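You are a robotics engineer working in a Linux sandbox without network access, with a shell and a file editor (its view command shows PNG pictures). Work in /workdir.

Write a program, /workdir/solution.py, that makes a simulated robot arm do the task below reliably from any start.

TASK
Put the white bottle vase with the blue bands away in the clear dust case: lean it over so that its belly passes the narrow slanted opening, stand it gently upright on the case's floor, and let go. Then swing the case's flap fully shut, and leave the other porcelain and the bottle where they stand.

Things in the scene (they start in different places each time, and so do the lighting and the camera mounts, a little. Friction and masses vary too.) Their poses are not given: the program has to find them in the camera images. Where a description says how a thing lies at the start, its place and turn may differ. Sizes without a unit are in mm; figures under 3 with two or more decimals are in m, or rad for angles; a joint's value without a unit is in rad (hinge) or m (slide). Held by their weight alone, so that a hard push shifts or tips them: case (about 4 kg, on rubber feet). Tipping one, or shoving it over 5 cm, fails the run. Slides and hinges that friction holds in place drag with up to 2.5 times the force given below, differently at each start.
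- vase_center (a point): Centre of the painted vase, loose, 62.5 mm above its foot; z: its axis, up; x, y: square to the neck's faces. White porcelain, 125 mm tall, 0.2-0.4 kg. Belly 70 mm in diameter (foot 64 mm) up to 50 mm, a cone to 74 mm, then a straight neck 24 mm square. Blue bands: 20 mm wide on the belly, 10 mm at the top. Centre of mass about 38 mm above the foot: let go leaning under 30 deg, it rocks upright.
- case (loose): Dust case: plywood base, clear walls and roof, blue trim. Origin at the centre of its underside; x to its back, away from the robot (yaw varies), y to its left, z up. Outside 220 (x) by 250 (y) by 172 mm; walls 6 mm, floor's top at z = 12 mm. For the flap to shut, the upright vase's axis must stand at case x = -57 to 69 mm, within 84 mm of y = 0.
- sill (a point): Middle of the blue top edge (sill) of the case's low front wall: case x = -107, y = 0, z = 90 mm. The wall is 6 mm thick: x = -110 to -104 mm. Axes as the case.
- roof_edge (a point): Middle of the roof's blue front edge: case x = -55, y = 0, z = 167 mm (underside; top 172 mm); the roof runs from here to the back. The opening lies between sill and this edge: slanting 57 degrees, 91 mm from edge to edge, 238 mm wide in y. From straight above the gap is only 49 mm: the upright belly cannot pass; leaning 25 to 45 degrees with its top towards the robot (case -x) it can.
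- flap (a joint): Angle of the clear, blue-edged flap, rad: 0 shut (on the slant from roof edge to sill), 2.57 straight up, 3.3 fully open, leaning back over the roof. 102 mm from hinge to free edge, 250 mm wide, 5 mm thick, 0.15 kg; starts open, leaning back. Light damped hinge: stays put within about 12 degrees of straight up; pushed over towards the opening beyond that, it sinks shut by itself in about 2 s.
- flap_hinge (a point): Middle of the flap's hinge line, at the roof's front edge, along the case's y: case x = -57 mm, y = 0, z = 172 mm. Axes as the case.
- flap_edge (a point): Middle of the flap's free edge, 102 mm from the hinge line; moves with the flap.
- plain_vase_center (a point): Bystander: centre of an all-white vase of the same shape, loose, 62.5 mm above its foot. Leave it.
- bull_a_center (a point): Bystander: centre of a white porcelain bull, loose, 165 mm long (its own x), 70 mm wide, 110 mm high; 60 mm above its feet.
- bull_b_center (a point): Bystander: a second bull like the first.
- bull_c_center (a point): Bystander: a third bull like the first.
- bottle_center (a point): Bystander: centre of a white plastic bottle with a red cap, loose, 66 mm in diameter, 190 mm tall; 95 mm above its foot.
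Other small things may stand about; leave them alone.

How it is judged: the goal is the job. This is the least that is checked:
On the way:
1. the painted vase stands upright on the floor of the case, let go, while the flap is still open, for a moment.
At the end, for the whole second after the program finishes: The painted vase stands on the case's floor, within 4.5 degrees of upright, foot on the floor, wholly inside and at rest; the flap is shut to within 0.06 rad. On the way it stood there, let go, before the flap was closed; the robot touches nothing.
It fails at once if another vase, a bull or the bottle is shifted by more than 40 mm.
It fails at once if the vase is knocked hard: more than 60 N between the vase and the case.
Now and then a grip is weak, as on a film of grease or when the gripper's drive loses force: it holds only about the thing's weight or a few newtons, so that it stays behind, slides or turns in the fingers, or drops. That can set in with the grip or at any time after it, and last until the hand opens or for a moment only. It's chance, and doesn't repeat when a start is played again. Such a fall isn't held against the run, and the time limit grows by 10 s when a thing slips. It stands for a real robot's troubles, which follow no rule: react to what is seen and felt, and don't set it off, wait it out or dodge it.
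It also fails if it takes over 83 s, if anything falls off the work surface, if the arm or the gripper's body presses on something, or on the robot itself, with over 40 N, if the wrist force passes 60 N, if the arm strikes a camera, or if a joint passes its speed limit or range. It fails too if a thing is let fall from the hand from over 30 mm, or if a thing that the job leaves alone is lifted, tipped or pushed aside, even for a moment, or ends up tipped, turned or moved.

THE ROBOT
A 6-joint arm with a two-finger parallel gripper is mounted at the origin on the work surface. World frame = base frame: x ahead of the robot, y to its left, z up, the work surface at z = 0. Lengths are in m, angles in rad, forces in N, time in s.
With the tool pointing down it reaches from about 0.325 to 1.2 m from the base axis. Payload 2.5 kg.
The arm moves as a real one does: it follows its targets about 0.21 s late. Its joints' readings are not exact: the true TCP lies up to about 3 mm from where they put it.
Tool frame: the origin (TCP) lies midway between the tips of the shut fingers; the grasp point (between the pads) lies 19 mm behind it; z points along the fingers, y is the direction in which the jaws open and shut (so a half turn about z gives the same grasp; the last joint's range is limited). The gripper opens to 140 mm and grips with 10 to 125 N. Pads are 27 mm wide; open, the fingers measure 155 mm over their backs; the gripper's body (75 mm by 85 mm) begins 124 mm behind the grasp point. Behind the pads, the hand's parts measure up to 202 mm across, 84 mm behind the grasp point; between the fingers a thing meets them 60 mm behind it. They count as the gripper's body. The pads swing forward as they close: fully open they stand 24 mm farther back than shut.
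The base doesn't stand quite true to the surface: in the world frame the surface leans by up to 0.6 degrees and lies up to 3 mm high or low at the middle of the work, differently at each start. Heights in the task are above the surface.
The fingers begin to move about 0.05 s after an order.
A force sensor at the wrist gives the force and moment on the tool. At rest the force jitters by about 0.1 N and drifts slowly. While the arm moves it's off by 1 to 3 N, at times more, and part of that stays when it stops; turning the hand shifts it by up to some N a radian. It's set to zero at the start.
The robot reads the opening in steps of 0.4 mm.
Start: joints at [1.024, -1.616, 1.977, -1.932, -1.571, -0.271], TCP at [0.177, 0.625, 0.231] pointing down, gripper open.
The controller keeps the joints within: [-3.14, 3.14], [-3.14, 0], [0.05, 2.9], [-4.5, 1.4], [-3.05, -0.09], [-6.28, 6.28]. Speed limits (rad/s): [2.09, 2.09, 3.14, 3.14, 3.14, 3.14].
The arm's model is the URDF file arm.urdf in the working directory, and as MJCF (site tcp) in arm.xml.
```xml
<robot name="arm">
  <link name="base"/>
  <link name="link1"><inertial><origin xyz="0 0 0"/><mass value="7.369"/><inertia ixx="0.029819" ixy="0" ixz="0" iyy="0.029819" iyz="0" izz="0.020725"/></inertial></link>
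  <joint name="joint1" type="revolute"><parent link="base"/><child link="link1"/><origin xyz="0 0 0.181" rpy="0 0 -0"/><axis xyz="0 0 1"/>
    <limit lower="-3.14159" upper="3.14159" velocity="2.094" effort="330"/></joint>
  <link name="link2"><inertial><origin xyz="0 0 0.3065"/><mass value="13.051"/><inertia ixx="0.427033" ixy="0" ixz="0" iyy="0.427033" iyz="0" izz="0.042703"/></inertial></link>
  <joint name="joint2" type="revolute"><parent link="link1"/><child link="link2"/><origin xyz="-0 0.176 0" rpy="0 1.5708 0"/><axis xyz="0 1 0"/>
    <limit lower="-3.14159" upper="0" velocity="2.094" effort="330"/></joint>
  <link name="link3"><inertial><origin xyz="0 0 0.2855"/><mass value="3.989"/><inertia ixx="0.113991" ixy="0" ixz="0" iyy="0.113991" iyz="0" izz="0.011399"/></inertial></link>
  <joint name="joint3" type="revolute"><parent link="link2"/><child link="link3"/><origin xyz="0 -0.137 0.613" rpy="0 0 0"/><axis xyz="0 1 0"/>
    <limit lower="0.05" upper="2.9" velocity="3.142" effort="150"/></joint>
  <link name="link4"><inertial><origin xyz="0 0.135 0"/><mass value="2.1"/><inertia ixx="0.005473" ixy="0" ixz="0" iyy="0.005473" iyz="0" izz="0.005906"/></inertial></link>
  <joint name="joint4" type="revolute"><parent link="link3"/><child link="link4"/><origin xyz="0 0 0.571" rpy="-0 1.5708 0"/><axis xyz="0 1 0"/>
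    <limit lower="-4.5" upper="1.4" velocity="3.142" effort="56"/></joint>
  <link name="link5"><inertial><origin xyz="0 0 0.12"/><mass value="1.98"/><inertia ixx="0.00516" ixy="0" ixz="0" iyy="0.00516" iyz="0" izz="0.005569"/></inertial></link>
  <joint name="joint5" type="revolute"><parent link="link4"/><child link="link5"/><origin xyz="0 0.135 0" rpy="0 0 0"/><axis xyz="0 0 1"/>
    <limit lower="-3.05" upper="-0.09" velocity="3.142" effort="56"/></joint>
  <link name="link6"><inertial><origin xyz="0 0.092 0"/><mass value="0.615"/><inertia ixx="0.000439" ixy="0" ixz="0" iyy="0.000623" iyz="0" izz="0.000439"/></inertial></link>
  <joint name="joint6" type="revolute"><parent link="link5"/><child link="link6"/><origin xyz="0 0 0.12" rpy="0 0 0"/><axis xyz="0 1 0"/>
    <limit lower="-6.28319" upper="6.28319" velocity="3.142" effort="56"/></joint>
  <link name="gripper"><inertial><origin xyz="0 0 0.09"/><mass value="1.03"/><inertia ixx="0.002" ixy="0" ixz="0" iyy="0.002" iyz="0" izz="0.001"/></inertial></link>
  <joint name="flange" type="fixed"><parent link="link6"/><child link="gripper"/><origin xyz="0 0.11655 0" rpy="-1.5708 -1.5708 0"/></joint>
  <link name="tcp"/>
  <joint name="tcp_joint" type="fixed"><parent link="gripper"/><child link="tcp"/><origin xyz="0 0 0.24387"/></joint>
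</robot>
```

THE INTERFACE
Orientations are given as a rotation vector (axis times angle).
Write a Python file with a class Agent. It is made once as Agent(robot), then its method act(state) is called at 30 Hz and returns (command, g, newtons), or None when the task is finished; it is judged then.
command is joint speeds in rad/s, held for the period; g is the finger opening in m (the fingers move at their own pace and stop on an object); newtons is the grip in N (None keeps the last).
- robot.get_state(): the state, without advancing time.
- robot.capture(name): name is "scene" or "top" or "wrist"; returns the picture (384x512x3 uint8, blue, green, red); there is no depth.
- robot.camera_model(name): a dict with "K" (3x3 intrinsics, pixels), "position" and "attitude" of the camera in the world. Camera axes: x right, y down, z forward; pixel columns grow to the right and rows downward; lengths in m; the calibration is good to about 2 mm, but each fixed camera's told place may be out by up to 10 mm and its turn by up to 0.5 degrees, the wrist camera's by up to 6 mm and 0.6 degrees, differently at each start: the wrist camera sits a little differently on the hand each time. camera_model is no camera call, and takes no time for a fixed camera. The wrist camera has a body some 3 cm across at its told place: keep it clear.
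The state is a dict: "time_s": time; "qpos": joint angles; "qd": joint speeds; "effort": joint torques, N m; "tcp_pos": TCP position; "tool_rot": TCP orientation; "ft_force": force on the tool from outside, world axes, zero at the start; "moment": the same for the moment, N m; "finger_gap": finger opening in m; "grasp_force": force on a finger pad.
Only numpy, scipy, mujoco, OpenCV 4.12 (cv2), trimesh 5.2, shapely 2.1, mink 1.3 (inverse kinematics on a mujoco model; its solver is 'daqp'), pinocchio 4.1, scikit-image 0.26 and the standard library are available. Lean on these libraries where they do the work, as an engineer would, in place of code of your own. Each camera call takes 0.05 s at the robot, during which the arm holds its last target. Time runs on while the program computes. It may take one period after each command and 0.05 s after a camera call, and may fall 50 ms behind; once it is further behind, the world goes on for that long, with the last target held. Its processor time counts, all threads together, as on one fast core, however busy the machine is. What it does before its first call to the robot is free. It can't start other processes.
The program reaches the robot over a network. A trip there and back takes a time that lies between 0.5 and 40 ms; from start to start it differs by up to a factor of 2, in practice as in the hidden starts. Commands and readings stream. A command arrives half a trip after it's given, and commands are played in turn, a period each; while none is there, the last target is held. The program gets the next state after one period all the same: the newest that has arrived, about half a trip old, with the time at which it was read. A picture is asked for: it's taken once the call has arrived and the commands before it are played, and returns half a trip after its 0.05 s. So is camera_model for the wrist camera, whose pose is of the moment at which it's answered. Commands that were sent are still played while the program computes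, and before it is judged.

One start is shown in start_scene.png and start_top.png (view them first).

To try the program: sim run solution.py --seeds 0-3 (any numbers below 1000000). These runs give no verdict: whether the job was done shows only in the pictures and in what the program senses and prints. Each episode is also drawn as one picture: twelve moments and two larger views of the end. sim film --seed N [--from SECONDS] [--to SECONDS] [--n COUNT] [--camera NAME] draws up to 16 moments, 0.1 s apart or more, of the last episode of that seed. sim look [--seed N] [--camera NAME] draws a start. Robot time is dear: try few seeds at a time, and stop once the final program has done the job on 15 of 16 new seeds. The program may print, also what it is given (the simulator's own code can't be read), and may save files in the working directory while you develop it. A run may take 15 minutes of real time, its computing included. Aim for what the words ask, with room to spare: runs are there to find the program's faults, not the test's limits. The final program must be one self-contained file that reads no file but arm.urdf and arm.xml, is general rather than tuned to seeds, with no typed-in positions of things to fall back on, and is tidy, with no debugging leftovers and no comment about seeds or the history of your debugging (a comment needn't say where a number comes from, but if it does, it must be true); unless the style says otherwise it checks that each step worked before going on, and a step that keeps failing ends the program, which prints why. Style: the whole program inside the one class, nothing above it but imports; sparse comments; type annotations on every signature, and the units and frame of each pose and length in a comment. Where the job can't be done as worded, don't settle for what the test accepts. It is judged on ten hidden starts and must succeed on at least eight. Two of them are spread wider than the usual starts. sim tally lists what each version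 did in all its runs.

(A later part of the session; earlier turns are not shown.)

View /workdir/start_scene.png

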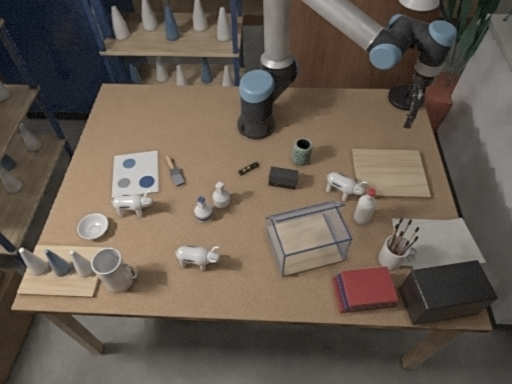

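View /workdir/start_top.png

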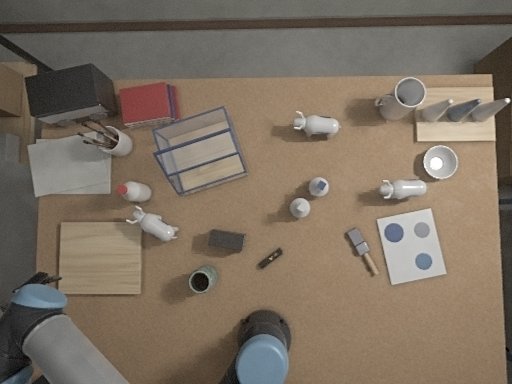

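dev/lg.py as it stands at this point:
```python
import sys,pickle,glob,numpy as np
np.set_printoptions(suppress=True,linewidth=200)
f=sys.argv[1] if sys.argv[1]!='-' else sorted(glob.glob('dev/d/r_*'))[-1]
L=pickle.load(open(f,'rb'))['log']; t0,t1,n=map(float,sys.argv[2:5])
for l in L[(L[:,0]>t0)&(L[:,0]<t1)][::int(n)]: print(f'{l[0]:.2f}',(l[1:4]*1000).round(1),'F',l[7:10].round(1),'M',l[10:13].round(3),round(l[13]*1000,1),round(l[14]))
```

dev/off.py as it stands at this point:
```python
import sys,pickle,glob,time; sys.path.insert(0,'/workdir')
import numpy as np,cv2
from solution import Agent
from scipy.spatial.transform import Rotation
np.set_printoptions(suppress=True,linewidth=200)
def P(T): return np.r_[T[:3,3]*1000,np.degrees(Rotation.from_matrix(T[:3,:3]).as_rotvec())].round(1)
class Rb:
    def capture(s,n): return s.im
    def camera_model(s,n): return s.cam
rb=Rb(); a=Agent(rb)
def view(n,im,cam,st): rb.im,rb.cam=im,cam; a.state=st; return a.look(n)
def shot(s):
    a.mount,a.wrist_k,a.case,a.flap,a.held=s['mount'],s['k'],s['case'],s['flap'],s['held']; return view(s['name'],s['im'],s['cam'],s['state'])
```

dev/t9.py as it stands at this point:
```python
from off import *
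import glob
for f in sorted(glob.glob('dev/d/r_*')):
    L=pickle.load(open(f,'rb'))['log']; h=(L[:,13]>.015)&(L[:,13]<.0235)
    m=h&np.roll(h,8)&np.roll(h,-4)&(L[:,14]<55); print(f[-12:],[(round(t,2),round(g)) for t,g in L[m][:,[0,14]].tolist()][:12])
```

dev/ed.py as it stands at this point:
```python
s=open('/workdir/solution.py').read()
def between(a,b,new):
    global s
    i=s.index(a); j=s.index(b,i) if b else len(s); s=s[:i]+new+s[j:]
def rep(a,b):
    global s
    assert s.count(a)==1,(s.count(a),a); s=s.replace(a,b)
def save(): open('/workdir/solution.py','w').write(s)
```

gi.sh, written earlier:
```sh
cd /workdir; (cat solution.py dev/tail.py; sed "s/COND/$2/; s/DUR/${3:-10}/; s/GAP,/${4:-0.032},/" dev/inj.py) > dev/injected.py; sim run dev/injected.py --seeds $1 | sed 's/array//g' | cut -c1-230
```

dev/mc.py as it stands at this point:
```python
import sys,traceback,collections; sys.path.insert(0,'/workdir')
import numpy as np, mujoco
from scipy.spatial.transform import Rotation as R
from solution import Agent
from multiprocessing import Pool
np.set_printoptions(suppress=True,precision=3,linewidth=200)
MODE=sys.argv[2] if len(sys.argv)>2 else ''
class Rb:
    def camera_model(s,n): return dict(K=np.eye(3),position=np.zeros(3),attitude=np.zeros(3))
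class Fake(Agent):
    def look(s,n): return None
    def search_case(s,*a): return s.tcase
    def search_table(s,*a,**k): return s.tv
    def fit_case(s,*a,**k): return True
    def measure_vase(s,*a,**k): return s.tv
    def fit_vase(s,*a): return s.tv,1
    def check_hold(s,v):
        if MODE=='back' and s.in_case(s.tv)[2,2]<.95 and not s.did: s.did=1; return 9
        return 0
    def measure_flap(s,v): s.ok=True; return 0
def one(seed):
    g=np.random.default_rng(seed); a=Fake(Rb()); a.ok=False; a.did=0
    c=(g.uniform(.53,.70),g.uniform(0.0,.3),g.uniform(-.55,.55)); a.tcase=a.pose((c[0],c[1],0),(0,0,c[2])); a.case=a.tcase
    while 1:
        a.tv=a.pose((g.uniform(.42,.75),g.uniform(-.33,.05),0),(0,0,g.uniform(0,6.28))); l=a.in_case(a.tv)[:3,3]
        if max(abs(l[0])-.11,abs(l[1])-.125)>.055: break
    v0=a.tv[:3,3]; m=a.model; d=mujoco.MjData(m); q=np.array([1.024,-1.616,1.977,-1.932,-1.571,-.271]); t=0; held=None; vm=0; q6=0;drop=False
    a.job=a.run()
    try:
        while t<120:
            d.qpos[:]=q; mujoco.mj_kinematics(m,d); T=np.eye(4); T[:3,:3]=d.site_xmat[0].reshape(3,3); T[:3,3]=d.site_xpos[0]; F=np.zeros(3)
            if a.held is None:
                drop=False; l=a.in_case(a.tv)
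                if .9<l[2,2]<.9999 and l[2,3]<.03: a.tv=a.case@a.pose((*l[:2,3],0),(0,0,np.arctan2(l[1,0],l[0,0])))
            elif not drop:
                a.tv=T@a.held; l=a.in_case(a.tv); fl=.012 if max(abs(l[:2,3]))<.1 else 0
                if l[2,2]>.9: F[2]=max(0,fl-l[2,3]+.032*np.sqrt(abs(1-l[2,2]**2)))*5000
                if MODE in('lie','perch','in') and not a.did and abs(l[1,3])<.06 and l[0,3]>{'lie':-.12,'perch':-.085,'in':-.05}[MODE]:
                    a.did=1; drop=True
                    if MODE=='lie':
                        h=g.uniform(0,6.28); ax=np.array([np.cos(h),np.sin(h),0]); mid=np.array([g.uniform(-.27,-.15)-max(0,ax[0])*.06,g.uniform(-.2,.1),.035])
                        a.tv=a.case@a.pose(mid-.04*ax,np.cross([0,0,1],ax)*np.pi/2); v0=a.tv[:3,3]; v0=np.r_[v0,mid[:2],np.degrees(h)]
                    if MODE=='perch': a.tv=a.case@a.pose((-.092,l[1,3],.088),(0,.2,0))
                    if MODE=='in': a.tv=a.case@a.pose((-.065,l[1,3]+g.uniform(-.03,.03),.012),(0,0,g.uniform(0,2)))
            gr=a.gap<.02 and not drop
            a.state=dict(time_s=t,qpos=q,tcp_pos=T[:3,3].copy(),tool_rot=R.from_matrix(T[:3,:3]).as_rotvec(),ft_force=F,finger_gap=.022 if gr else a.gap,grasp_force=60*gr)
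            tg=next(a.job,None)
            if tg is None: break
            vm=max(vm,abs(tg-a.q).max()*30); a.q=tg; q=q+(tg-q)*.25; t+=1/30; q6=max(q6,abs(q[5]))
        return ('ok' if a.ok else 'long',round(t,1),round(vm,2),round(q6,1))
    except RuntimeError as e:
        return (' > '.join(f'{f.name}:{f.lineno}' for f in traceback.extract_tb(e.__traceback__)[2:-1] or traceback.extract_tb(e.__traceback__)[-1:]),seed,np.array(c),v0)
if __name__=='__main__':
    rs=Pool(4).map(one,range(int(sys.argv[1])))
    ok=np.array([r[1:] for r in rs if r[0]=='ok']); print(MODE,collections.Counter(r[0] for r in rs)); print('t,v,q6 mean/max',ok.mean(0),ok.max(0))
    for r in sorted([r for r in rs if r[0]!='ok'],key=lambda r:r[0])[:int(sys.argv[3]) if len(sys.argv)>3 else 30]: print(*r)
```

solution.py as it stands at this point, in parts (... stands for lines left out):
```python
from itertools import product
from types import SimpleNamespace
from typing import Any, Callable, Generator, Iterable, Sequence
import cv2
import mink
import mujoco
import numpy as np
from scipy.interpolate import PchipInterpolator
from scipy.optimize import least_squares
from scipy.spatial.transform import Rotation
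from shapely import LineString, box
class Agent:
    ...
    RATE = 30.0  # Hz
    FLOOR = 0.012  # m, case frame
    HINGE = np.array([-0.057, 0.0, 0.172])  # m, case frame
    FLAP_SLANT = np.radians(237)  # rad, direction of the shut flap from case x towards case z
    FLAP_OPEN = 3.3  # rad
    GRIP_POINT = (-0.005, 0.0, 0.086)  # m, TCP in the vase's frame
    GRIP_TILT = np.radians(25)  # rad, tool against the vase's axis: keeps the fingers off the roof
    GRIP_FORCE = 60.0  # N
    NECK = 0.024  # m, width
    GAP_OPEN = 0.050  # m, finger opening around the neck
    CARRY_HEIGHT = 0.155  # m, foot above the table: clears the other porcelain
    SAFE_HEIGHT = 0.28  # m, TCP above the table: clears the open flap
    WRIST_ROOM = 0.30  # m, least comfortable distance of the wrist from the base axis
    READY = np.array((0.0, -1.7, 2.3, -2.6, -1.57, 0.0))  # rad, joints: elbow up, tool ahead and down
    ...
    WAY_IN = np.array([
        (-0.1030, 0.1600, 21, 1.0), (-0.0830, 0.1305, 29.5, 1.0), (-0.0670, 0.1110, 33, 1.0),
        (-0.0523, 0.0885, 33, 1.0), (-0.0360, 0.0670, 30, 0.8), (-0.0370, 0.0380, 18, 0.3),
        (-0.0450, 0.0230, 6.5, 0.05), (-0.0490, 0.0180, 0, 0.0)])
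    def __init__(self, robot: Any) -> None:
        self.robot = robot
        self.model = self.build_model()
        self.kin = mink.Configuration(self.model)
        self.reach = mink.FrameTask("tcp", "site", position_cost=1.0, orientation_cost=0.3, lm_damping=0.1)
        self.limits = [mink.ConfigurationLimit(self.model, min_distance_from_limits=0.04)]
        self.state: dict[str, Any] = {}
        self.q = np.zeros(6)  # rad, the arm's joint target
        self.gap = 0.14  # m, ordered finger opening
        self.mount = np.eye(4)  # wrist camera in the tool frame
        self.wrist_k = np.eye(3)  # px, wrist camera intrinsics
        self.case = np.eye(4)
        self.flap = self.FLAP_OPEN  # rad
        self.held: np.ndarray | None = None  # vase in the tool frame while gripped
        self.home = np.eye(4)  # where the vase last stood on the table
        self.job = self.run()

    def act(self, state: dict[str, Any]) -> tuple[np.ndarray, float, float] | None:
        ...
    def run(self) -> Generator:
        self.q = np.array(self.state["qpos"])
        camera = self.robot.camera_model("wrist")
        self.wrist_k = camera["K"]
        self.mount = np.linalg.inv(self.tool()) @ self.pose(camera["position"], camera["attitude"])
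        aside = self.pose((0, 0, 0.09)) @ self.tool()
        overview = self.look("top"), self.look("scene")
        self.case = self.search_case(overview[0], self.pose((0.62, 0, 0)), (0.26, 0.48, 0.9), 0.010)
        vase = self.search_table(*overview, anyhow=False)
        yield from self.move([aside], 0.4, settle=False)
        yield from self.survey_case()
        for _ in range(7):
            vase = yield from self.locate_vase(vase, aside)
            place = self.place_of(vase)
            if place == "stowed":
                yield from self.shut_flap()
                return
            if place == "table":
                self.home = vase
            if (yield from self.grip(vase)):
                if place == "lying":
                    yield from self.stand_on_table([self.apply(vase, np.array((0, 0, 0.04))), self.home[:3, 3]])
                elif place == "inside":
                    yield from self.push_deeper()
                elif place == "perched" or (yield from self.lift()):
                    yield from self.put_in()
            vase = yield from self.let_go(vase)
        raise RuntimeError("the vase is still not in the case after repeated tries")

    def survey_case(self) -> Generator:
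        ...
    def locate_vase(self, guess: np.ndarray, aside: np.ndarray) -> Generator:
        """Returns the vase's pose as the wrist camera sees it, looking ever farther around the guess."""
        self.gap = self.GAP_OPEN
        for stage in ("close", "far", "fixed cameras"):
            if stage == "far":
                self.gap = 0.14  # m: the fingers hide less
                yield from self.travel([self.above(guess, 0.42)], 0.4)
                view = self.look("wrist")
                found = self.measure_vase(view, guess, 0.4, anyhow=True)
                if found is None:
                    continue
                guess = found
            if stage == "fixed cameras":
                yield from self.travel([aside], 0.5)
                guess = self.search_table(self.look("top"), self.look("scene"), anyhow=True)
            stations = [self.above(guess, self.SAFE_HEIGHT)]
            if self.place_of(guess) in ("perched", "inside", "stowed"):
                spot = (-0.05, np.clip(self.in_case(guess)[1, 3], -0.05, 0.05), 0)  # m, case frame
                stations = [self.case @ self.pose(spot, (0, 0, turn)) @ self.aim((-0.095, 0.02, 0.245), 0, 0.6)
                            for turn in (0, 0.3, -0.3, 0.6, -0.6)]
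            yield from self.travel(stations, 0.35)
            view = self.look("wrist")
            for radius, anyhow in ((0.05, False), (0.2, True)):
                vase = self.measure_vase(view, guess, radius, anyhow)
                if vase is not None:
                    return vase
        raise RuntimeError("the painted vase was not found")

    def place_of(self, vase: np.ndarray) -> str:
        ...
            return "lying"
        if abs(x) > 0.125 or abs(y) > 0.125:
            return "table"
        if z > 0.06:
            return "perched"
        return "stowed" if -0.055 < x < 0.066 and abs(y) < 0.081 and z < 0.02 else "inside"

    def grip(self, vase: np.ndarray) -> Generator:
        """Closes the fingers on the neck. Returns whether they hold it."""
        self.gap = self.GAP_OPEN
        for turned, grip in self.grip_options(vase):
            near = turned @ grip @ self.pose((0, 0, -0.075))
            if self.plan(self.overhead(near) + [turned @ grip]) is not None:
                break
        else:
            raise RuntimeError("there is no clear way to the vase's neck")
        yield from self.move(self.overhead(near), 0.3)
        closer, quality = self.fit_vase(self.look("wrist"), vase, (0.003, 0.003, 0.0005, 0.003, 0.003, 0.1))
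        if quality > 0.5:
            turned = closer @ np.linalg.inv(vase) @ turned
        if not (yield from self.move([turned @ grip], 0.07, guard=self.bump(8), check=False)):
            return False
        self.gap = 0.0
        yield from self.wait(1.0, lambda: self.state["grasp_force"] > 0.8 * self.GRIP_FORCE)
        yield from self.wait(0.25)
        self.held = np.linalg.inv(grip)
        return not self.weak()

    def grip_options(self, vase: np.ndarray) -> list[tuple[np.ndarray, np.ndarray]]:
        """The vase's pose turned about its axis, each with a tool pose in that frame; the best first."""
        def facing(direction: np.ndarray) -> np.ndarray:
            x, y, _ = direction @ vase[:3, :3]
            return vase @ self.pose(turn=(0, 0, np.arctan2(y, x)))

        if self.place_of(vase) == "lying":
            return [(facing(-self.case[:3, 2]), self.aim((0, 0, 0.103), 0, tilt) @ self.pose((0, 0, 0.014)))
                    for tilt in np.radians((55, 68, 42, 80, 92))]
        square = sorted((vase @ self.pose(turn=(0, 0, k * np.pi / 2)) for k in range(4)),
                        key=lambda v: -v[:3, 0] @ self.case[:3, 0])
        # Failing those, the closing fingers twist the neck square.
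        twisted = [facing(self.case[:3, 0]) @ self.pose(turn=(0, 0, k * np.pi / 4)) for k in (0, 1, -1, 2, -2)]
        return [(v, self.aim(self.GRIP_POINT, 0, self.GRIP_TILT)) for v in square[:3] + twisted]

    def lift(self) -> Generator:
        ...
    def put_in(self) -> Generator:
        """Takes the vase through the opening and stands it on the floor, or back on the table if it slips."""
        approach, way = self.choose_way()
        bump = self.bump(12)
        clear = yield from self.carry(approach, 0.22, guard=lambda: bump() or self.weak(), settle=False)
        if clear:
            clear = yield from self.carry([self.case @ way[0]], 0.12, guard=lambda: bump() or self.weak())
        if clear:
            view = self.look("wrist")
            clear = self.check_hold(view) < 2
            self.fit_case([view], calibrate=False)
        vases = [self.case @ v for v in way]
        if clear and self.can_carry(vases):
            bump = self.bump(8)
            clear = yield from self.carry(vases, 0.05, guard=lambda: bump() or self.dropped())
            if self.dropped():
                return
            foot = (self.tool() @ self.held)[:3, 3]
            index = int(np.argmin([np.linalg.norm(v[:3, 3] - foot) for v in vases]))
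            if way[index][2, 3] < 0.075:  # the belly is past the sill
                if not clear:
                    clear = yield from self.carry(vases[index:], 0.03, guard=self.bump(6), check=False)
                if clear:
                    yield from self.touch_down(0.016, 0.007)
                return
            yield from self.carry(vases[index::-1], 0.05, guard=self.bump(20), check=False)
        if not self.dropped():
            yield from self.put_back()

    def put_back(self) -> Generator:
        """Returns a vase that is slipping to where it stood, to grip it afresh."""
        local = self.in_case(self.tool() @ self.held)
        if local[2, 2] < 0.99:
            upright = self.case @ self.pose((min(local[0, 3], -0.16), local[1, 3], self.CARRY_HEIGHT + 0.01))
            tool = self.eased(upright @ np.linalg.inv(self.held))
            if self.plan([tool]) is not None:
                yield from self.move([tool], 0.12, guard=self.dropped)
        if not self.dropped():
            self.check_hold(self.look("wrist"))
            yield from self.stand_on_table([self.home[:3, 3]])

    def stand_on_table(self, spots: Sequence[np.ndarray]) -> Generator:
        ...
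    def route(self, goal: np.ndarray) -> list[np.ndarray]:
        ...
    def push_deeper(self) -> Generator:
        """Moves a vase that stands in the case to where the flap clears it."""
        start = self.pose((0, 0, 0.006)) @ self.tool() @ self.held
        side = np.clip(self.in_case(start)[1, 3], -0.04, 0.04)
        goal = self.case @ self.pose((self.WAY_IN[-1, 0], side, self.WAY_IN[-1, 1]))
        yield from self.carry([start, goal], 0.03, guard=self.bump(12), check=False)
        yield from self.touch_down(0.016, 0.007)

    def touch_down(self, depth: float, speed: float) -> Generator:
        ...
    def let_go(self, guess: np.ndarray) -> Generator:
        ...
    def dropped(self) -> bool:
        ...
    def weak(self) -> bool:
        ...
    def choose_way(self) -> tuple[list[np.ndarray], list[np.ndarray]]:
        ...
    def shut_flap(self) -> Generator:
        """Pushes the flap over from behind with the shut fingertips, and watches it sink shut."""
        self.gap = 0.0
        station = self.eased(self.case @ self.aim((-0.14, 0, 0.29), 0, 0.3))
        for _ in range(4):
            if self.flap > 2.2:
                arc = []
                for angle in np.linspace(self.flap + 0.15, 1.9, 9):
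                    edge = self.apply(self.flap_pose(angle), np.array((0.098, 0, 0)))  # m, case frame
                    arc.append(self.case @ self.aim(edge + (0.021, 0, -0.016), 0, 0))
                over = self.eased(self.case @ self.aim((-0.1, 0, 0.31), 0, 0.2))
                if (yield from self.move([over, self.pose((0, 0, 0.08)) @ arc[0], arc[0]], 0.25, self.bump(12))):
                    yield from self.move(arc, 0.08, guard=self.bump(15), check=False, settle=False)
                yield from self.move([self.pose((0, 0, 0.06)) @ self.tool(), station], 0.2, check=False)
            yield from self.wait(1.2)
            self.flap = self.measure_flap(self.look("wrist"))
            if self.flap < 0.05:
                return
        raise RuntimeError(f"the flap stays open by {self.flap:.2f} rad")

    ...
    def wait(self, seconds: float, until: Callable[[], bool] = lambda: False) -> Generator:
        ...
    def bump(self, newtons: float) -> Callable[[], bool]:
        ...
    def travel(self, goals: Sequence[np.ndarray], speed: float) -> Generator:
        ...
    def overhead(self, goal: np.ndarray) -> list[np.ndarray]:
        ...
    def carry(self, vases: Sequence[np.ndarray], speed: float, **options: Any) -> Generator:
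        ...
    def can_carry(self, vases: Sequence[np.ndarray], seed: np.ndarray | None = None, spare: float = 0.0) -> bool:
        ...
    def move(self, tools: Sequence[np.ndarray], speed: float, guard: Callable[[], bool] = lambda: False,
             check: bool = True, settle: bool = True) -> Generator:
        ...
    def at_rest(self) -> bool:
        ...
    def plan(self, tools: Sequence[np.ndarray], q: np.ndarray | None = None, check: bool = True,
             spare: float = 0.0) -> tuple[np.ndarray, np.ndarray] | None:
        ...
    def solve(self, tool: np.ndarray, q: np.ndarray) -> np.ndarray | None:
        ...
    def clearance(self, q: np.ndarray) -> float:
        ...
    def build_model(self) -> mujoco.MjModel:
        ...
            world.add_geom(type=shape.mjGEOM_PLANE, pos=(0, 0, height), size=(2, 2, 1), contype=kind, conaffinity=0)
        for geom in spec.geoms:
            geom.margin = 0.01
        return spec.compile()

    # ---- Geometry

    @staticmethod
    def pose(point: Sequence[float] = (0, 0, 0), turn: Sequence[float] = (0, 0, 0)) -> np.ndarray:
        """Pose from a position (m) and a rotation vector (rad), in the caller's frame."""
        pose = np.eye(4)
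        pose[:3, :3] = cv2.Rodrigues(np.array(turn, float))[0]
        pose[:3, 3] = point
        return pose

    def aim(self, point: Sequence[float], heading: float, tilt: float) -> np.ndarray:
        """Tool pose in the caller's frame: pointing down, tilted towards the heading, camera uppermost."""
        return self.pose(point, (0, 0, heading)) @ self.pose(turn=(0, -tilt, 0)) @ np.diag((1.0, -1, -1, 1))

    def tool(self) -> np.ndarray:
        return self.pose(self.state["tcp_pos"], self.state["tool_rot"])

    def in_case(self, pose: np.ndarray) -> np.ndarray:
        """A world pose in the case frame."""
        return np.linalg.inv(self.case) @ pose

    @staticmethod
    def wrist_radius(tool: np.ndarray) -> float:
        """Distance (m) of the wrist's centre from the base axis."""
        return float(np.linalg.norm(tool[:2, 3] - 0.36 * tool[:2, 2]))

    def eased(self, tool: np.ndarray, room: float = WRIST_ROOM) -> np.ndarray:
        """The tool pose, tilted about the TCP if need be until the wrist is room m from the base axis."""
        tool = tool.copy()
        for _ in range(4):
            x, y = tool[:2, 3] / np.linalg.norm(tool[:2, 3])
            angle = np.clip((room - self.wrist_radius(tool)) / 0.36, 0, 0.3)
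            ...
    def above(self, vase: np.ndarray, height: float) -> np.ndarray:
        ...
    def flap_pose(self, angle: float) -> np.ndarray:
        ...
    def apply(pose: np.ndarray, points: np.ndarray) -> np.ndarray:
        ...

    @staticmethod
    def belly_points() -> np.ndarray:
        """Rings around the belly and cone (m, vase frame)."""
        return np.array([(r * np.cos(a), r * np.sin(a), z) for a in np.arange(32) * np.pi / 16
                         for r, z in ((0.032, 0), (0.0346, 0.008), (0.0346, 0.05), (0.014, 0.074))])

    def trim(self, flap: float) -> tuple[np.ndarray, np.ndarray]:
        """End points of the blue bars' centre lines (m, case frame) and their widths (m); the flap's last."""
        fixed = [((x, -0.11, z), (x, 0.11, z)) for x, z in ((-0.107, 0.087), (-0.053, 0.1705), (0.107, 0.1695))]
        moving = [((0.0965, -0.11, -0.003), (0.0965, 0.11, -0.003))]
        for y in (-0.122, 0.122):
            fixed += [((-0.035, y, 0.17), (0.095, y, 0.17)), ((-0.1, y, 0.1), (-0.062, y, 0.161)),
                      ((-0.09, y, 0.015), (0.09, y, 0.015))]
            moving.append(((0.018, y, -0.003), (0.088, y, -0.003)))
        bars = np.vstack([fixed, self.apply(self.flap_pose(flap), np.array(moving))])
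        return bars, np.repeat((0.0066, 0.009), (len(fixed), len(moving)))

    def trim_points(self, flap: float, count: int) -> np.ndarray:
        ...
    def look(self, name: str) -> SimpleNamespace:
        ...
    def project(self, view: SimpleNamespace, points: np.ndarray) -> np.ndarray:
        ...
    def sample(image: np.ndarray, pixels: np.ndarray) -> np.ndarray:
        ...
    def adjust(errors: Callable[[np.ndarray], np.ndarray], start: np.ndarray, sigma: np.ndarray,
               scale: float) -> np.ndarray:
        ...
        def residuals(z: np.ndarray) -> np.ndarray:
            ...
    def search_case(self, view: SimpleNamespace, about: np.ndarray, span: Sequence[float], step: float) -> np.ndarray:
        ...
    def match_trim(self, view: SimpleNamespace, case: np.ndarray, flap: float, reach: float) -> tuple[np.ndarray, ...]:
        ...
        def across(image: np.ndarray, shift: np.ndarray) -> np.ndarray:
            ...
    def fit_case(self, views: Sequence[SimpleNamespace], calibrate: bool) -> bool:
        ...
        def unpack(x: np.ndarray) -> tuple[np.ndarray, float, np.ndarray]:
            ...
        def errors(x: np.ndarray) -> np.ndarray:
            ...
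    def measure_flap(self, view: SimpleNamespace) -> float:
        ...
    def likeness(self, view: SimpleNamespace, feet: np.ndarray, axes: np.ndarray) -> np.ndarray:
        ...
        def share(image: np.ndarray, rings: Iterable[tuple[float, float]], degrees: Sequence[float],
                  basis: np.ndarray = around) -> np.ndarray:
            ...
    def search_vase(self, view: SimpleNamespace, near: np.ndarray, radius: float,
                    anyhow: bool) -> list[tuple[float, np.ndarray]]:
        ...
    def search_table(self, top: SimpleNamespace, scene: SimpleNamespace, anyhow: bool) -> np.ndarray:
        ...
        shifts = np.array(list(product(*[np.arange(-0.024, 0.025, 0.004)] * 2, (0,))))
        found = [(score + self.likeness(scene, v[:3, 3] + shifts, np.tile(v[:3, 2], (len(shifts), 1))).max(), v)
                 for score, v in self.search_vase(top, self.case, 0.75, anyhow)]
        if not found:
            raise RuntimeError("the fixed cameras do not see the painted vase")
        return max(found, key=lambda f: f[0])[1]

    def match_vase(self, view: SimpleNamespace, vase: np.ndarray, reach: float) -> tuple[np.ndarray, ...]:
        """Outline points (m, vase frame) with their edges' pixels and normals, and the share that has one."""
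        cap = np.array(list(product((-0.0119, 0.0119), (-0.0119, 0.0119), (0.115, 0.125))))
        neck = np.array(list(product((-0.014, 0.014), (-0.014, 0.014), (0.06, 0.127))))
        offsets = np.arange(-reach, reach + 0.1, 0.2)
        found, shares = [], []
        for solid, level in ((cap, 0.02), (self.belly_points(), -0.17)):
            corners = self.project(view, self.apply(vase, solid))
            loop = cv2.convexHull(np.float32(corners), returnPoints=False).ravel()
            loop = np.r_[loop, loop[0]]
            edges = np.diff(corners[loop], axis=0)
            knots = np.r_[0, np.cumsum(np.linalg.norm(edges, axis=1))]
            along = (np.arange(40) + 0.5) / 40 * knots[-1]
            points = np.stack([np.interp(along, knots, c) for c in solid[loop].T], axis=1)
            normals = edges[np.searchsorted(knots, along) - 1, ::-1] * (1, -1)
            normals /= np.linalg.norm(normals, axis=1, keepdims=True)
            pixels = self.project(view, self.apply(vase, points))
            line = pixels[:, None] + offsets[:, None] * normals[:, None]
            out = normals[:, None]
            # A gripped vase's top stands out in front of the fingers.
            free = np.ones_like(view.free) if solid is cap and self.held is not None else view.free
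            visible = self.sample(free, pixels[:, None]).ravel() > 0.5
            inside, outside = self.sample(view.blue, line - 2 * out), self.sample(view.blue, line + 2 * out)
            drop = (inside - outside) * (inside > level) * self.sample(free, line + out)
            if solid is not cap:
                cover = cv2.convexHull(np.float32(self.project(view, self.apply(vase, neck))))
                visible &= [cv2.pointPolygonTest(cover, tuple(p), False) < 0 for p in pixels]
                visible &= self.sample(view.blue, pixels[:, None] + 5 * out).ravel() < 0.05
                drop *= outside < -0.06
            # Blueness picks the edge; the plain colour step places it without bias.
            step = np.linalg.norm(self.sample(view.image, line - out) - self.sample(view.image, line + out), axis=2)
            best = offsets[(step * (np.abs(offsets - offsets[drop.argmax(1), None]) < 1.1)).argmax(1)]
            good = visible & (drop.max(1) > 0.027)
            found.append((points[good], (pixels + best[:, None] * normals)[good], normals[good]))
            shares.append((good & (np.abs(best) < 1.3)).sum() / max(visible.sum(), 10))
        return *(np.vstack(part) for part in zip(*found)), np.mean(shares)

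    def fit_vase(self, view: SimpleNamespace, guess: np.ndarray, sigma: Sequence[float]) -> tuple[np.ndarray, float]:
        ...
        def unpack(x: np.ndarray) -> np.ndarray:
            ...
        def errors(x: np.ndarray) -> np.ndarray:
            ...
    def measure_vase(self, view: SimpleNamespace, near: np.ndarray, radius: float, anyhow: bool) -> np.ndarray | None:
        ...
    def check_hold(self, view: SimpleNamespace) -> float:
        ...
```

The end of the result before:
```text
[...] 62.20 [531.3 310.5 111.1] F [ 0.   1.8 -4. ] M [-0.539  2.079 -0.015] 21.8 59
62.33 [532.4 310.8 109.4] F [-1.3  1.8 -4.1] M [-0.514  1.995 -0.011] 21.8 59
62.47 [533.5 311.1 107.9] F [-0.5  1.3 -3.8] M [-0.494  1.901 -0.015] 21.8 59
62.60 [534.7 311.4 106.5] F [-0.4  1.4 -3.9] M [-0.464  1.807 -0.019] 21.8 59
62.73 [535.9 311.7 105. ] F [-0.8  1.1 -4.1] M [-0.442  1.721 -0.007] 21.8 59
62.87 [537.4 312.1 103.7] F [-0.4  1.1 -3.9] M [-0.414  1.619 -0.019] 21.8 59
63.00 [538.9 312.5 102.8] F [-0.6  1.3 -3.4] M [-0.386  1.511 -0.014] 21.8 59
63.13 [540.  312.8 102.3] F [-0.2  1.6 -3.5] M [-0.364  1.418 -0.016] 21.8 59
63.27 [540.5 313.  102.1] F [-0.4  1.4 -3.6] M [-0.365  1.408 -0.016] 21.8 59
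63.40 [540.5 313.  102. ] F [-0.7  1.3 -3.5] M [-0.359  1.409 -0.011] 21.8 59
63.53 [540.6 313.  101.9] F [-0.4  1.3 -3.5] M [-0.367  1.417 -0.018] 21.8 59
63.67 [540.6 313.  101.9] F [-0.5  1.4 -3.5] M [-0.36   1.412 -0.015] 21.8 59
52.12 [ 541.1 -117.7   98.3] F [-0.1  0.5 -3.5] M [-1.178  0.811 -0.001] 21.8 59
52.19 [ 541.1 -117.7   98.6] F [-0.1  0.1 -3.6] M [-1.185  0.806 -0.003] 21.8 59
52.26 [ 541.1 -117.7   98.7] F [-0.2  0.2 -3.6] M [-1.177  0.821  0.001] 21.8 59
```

```bash
cd /workdir; python3 dev/lg.py dev/d/r_1799227501347449543.pkl 59.25 59.6 1; cat > dev/t9.py <<'E'
from off import *
from scipy.ndimage import median_filter
for f in sorted(glob.glob('dev/d/r_*'))[int(sys.argv[1]):]:
    L=pickle.load(open(f,'rb'))['log']; h=(L[:,13]>.015)&(L[:,13]<.0235)
    d=np.linalg.norm(L[:,10:13]-median_filter(L[:,10:13],(7,1)),axis=1)
    m=h&np.roll(h,25)&np.roll(h,-22)&(d>.1); print(f[-12:],[(round(t,2),round(g,2),int(z*1000)) for t,g,z in np.c_[L[:,0],d,L[:,3]][m].tolist()][:12])
E
python3 dev/t9.py 0
```

```text
59.27 [470.5 293.8 195.6] F [-0.5  1.3 -3.9] M [-0.734  2.821 -0.014] 21.8 59
59.30 [471.1 294.  194.4] F [-0.1  0.9 -4.2] M [-0.733  2.829 -0.014] 21.8 59
59.33 [471.8 294.2 193.3] F [ 0.3  1.3 -3.3] M [-0.586  2.412  0.031] 21.8 58
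59.37 [472.3 294.3 191.8] F [-0.9  1.  -5.8] M [-0.748  2.937  0.013] 21.8 59
59.40 [472.9 294.5 190.6] F [-1.1  1.  -4.8] M [-0.833  3.207 -0.012] 21.8 59
59.43 [473.6 294.7 189.3] F [-0.5  1.3 -4.3] M [-0.756  2.894 -0.014] 21.8 59
59.47 [474.3 294.9 188.1] F [-0.6  1.5 -4.1] M [-0.734  2.822 -0.01 ] 21.8 59
59.50 [475.  295.1 186.8] F [-0.9  1.4 -4.1] M [-0.737  2.855 -0.012] 21.8 59
59.53 [475.7 295.3 185.4] F [-0.9  1.6 -4.5] M [-0.749  2.873 -0.012] 21.8 59
59.57 [476.5 295.4 184.1] F [-0.2  1.6 -4.8] M [-0.749  2.87  -0.018] 21.8 59
69190718.pkl [(16.0, 0.14, 217), (16.03, 0.21, 222), (16.07, 0.12, 226)]
67912375.pkl [(16.55, 0.17, 225), (16.58, 0.13, 229)]
97164773.pkl [(15.78, 0.13, 217), (15.81, 0.22, 223), (15.84, 0.13, 227)]
98899028.pkl [(16.44, 0.21, 226), (16.48, 0.14, 231), (17.14, 0.11, 247), (17.24, 0.13, 248)]
52860259.pkl [(26.5, 0.14, 220), (26.53, 0.25, 226), (26.57, 0.14, 230), (26.93, 0.14, 246)]
05581714.pkl []
57334580.pkl []
77043133.pkl [(23.94, 0.1, 218), (23.98, 0.13, 224)]
75671121.pkl [(16.47, 0.19, 225), (16.5, 0.13, 229), (19.53, 0.41, 246)]
35351201.pkl [(16.78, 0.13, 220), (16.82, 0.21, 226), (16.85, 0.13, 230)]
47449543.pkl [(16.36, 0.18, 217), (16.39, 0.2, 222), (16.43, 0.11, 226), (53.35, 0.12, 218), (53.38, 0.18, 223), (53.42, 0.11, 227), (59.33, 0.44, 193), (59.37, 0.11, 191), (59.4, 0.37, 190)]
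```

```bash
cd /workdir; cat > dev/e8.py <<'E'
from ed import *
rep("            vase = yield from self.locate_vase(vase, aside)\n","            vase, view = yield from self.locate_vase(vase, aside)\n")
rep("self.grip(vase)):","self.grip(vase, view)):")
rep('''"""Returns the vase's pose as the wrist camera sees it, looking ever farther around the guess."""''','''"""Returns the vase's pose and the wrist picture that shows it, looking ever farther around the guess."""''')
rep("                if vase is not None:\n                    return vase\n","                if vase is not None:\n                    return vase, view\n")
rep("        self.job = self.run()","        self.blocked: set[int] = set()  # grip options that ran into something\n        self.job = self.run()")
between("    def grip(self","        self.gap = 0.0\n        yield from self.wait(1.0",'''    def grip(self, vase: np.ndarray, view: SimpleNamespace) -> Generator:
        """Closes the fingers on the neck. Returns whether they hold it."""
        self.gap = self.GAP_OPEN
        lying = self.place_of(vase) == "lying"
        options = list(enumerate(self.grip_options(vase)))
        if lying:
            options.sort(key=lambda o: self.obstruction(view, vase, o[1][0] @ o[1][1]) // 3)
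        for number, (turned, grip) in options:
            near = turned @ grip @ self.pose((0, 0, -0.09 if lying else -0.075))
            if number not in self.blocked and self.plan(self.overhead(near) + [turned @ grip]) is not None:
                break
        else:
            raise RuntimeError("there is no clear way to the vase's neck")
        yield from self.move(self.overhead(near), 0.3)
        closer, quality = self.fit_vase(self.look("wrist"), vase, (0.003, 0.003, 0.0005, 0.003, 0.003, 0.1))
        if quality > 0.6:
            turned = closer @ np.linalg.inv(vase) @ turned
        if not (yield from self.move([turned @ grip], 0.03 if lying else 0.06, guard=self.bump(5), check=False)):
            self.blocked.add(number)
            return False
        self.blocked.clear()
''')
between("            return [(facing(-self.case","        square = sorted",'''            return [(facing(-self.case[:3, 2]), self.aim((0, 0, height), 0, np.radians(tilt)) @ self.pose((0, 0, 0.012)))
                    for tilt, height in ((55, 0.103), (68, 0.099), (42, 0.105), (80, 0.096), (92, 0.092), (92, 0.105))]
''')
between("        if clear and self.can_carry(vases):","    def put_back",'''        if clear and self.can_carry(vases):
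            bump = self.bump(8)
            yield from self.carry(vases[:9], 0.05, guard=lambda: bump() or self.dropped())
            if self.dropped():
                return
            foot = (self.tool() @ self.held)[:3, 3]
            index = int(np.argmin([np.linalg.norm(v[:3, 3] - foot) for v in vases]))
            if way[index][2, 3] < 0.08:  # the belly is past the sill
                yield from self.stand_in_case(vases[index + 1:])
                return
            yield from self.carry(vases[index::-1], 0.05, guard=self.bump(20), check=False)
        if not self.dropped():
            yield from self.put_back()

    def stand_in_case(self, vases: Sequence[np.ndarray]) -> Generator:
        """Rights the vase along the rest of the way in, as it now sits in the hand, and lowers it to the floor."""
        before = self.held
        self.check_hold(self.look("wrist"))
        if not self.can_carry(vases):
            self.held = before
        bump = self.bump(7)
        if (yield from self.carry(vases, 0.05, guard=lambda: bump() or self.dropped(), check=False)):
            yield from self.touch_down(0.03, 0.007)

''')
rep('''        yield from self.carry([start, goal], 0.03, guard=self.bump(12), check=False)
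        yield from self.touch_down(0.016, 0.007)''','''        yield from self.carry([start, goal], 0.03, guard=self.bump(12), check=False)
        yield from self.touch_down(0.016, 0.007)''')
rep('''    def match_vase(''','''    def obstruction(self, view: SimpleNamespace, vase: np.ndarray, tool: np.ndarray) -> int:
        """How many low points of the open hand at a tool pose are seen against neither table nor vase."""
        outline = ((0.033, 0.0), (0.036, -0.015), (0.038, -0.03), (0.04, -0.045), (0.07, -0.06), (0.075, -0.09))
        hand = self.apply(tool, np.array([(x, side * (y - inward), z) for y, z in outline  # m, tool frame
                                          for x, side, inward in product((-0.018, 0, 0.018), (-1, 1), (0, 0.01))]))
        things = np.uint8((view.blue > -0.12) & (view.free > 0.5))
        for solid in (self.belly_points(), self.neck_points(0.06, 0.017)):
            hull = cv2.convexHull(np.int32(self.project(view, self.apply(vase, solid))))
            cv2.fillConvexPoly(things, hull, 0)
            cv2.polylines(things, [hull], True, 0, 5)
        return int((self.sample(things, self.project(view, hand[:, None])).ravel() * (hand[:, 2] < 0.11)).sum())

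    def match_vase(''')
rep('''        cap = np.array(list(product((-0.0119, 0.0119), (-0.0119, 0.0119), (0.115, 0.125))))
        neck = np.array(list(product((-0.014, 0.014), (-0.014, 0.014), (0.06, 0.127))))
''','''        cap, neck = self.neck_points(0.115, 0.0119), self.neck_points(0.06, 0.015)
''')
rep('''    def trim(self''','''    @staticmethod
    def neck_points(bottom: float, half: float) -> np.ndarray:
        """Corners of the neck from a height upwards, given its half width (all m, vase frame)."""
        return np.array(list(product((-half, half), (-half, half), (bottom, 0.125))))

    def trim(self''')
save()
E
python3 dev/e8.py; sed -i 's/    def fit_vase(s,\*a): return s.tv,1/&\n    def obstruction(s,*a): return 0/' dev/mc.py; cat > dev/t10.py <<'E'
from off import *
S=pickle.load(open('dev/d/r_1799227356835351201.pkl','rb'))['shots']
for i in(11,13):
    v=shot(S[i]); T=max(S[i]['fits'],key=lambda f:f[1])[0]; print([a.obstruction(v,T,t@g) for t,g in a.grip_options(T)])
E
python3 dev/t10.py; export OMP_NUM_THREADS=1; python3 dev/mc.py 60 '' 3;  sh dev/gi.sh 7 'x>-0.125 and abs(y)<.06'
```

```text
[20, 19, 19, 11, 7, 11]
[16, 13, 18, 6, 2, 10]
 Counter({'ok': 60})
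t,v,q6 mean/max [37.74   1.578  1.623] [39.6   1.69  2.5 ]
seed 7: ran (78.76 s, 1.72 s of it while the program computed)
  peaks (forces smoothed over 0.04 s; joint_speed as a share of its limit): {'wrist_N': 20.61, 'joint_speed': 0.49}
  printed:
      7.5 case True [705.2 109.3   2.1   0.4   0.   -3.6] d [ 2.1  0.4  2.1  0.4  0.1 -0.1] flap 3.294 [0.9 0.5 2.9 0.2 0.  0. ]
      9.8 vase (0.05, False) ('table', ([-148.2, -400.4,    0. ,   -0.2,   -0.1,   24.7]), ([-0.3,  7.1, -0.5])) [1.0, 1.0, 1.0]
     14.7 hold 0.3 [ 0.2  0.6 -1.   0.   0.1  1. ] [0.96] gap 0.021777 59.5
     15.9 hold 0.06 [-0.2  0.5 -0.9 -0.   0.2  1.6] [0.96] gap 0.021777 59.1
     15.9 way [-103.    0.  160.    0.  -21.    0.]
     19.8 INJECT [-0.123 -0.     0.157]
     20.4 guard [-117.6   -0.   157.6    0.   -13.9   -0. ] [-0.6 -0.8  0.1] 0.0 0
     23.7 vase (0.05, False) None [0.17, 0.23, 0.0]
     23.7 vase (0.2, True) None [0.17, 0.23, 0.0, 0.05, 0.03, 0.09, 0.25, 0.09, 0.35, 0.42, 0.39, 0.11, 0.12, 0.13, 0.15, 0.17, 0.14, 0.19]
     26.2 vase (0.4,) ('lying', ([-252.9,   46.1,   22.3,  -70.9,  -47.7,   47.3]), ([-132.2,   55.5, -134.8])) [0.87, 0.84, 0.88, 0.33, 0.28, 0.35, 0.07, 0.03, 0.0, 0.13, 0.02, 0.04, 0.25, 0.13, 0.03]
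     28.0 vase (0.05, False) None [0.26, 0.24, 0.29]
     28.0 vase (0.2, True) ('lying', ([-254.1,   45.3,   26.3,  -75.4,  -46.6,   47.7]), ([-1.2, -0.7,  4. ])) [0.26, 0.24, 0.29, 0.69, 0.79, 0.77, 0.26, 0.24, 0.29, 0.31, 0.24, 0.25, 0.72, 0.45, 0.69, 0.29, 0.35, 0.18]
     41.7 guard [-289.1   64.4    6.7    0.     0.   151.4] [-0.6 -0.1  1.9] 0.019992 59
     46.5 vase (0.05, False) ('table', ([-264.7,   50.6,   -0.1,   -0.2,   -0. ,   47. ]), ([ 23.5, -15.3,  -6.9])) [0.78, 0.88, 0.89]
     51.9 hold 0.5 [ 0.2  0.1 -1.9 -0.1  0.2  0.3] [0.97] gap 0.021777 59.6
     53.1 hold 0.08 [ 0.3 -0.1 -2.2 -0.2  0.2  0.6] [0.97] gap 0.021777 59.0
     53.1 way [-103.    0.  160.    0.  -21.    0.]
     57.3 hold 0.17 [-0.5 -0.  -2.9 -0.2  0.7  1.9] [0.96] gap 0.021777 59.0
     57.3 case True  d [ 0.6  0.2 -0.1  0.   0.  -0.1] flap 3.319 
     61.0 hold 0.16 [-0.6 -0.1 -3.5 -0.1  0.8  2.4] [0.85] gap 0.021777 59.1
     66.4 guard [-49.3  -0.1   9.8   0.    0.   -0. ] [-0.7 -1.2  0.5] 0.021777 59
     69.6 vase (0.05, False) ('stowed', ([-47.8,  -0.3,  12. ,   0.1,   0.1,  85.7]), ([ 1.5, -0.4,  2.2])) [0.79, 0.79, 0.81, 0.0, 0.0, 0.0]
     77.4 flap 0.01
     77.4 end cpu 4.0 /workdir/dev/d/r_1799227724397085575.pkl
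seed 7 drawn, picture: /workdir/pics/film_16_7.png
1 run
```

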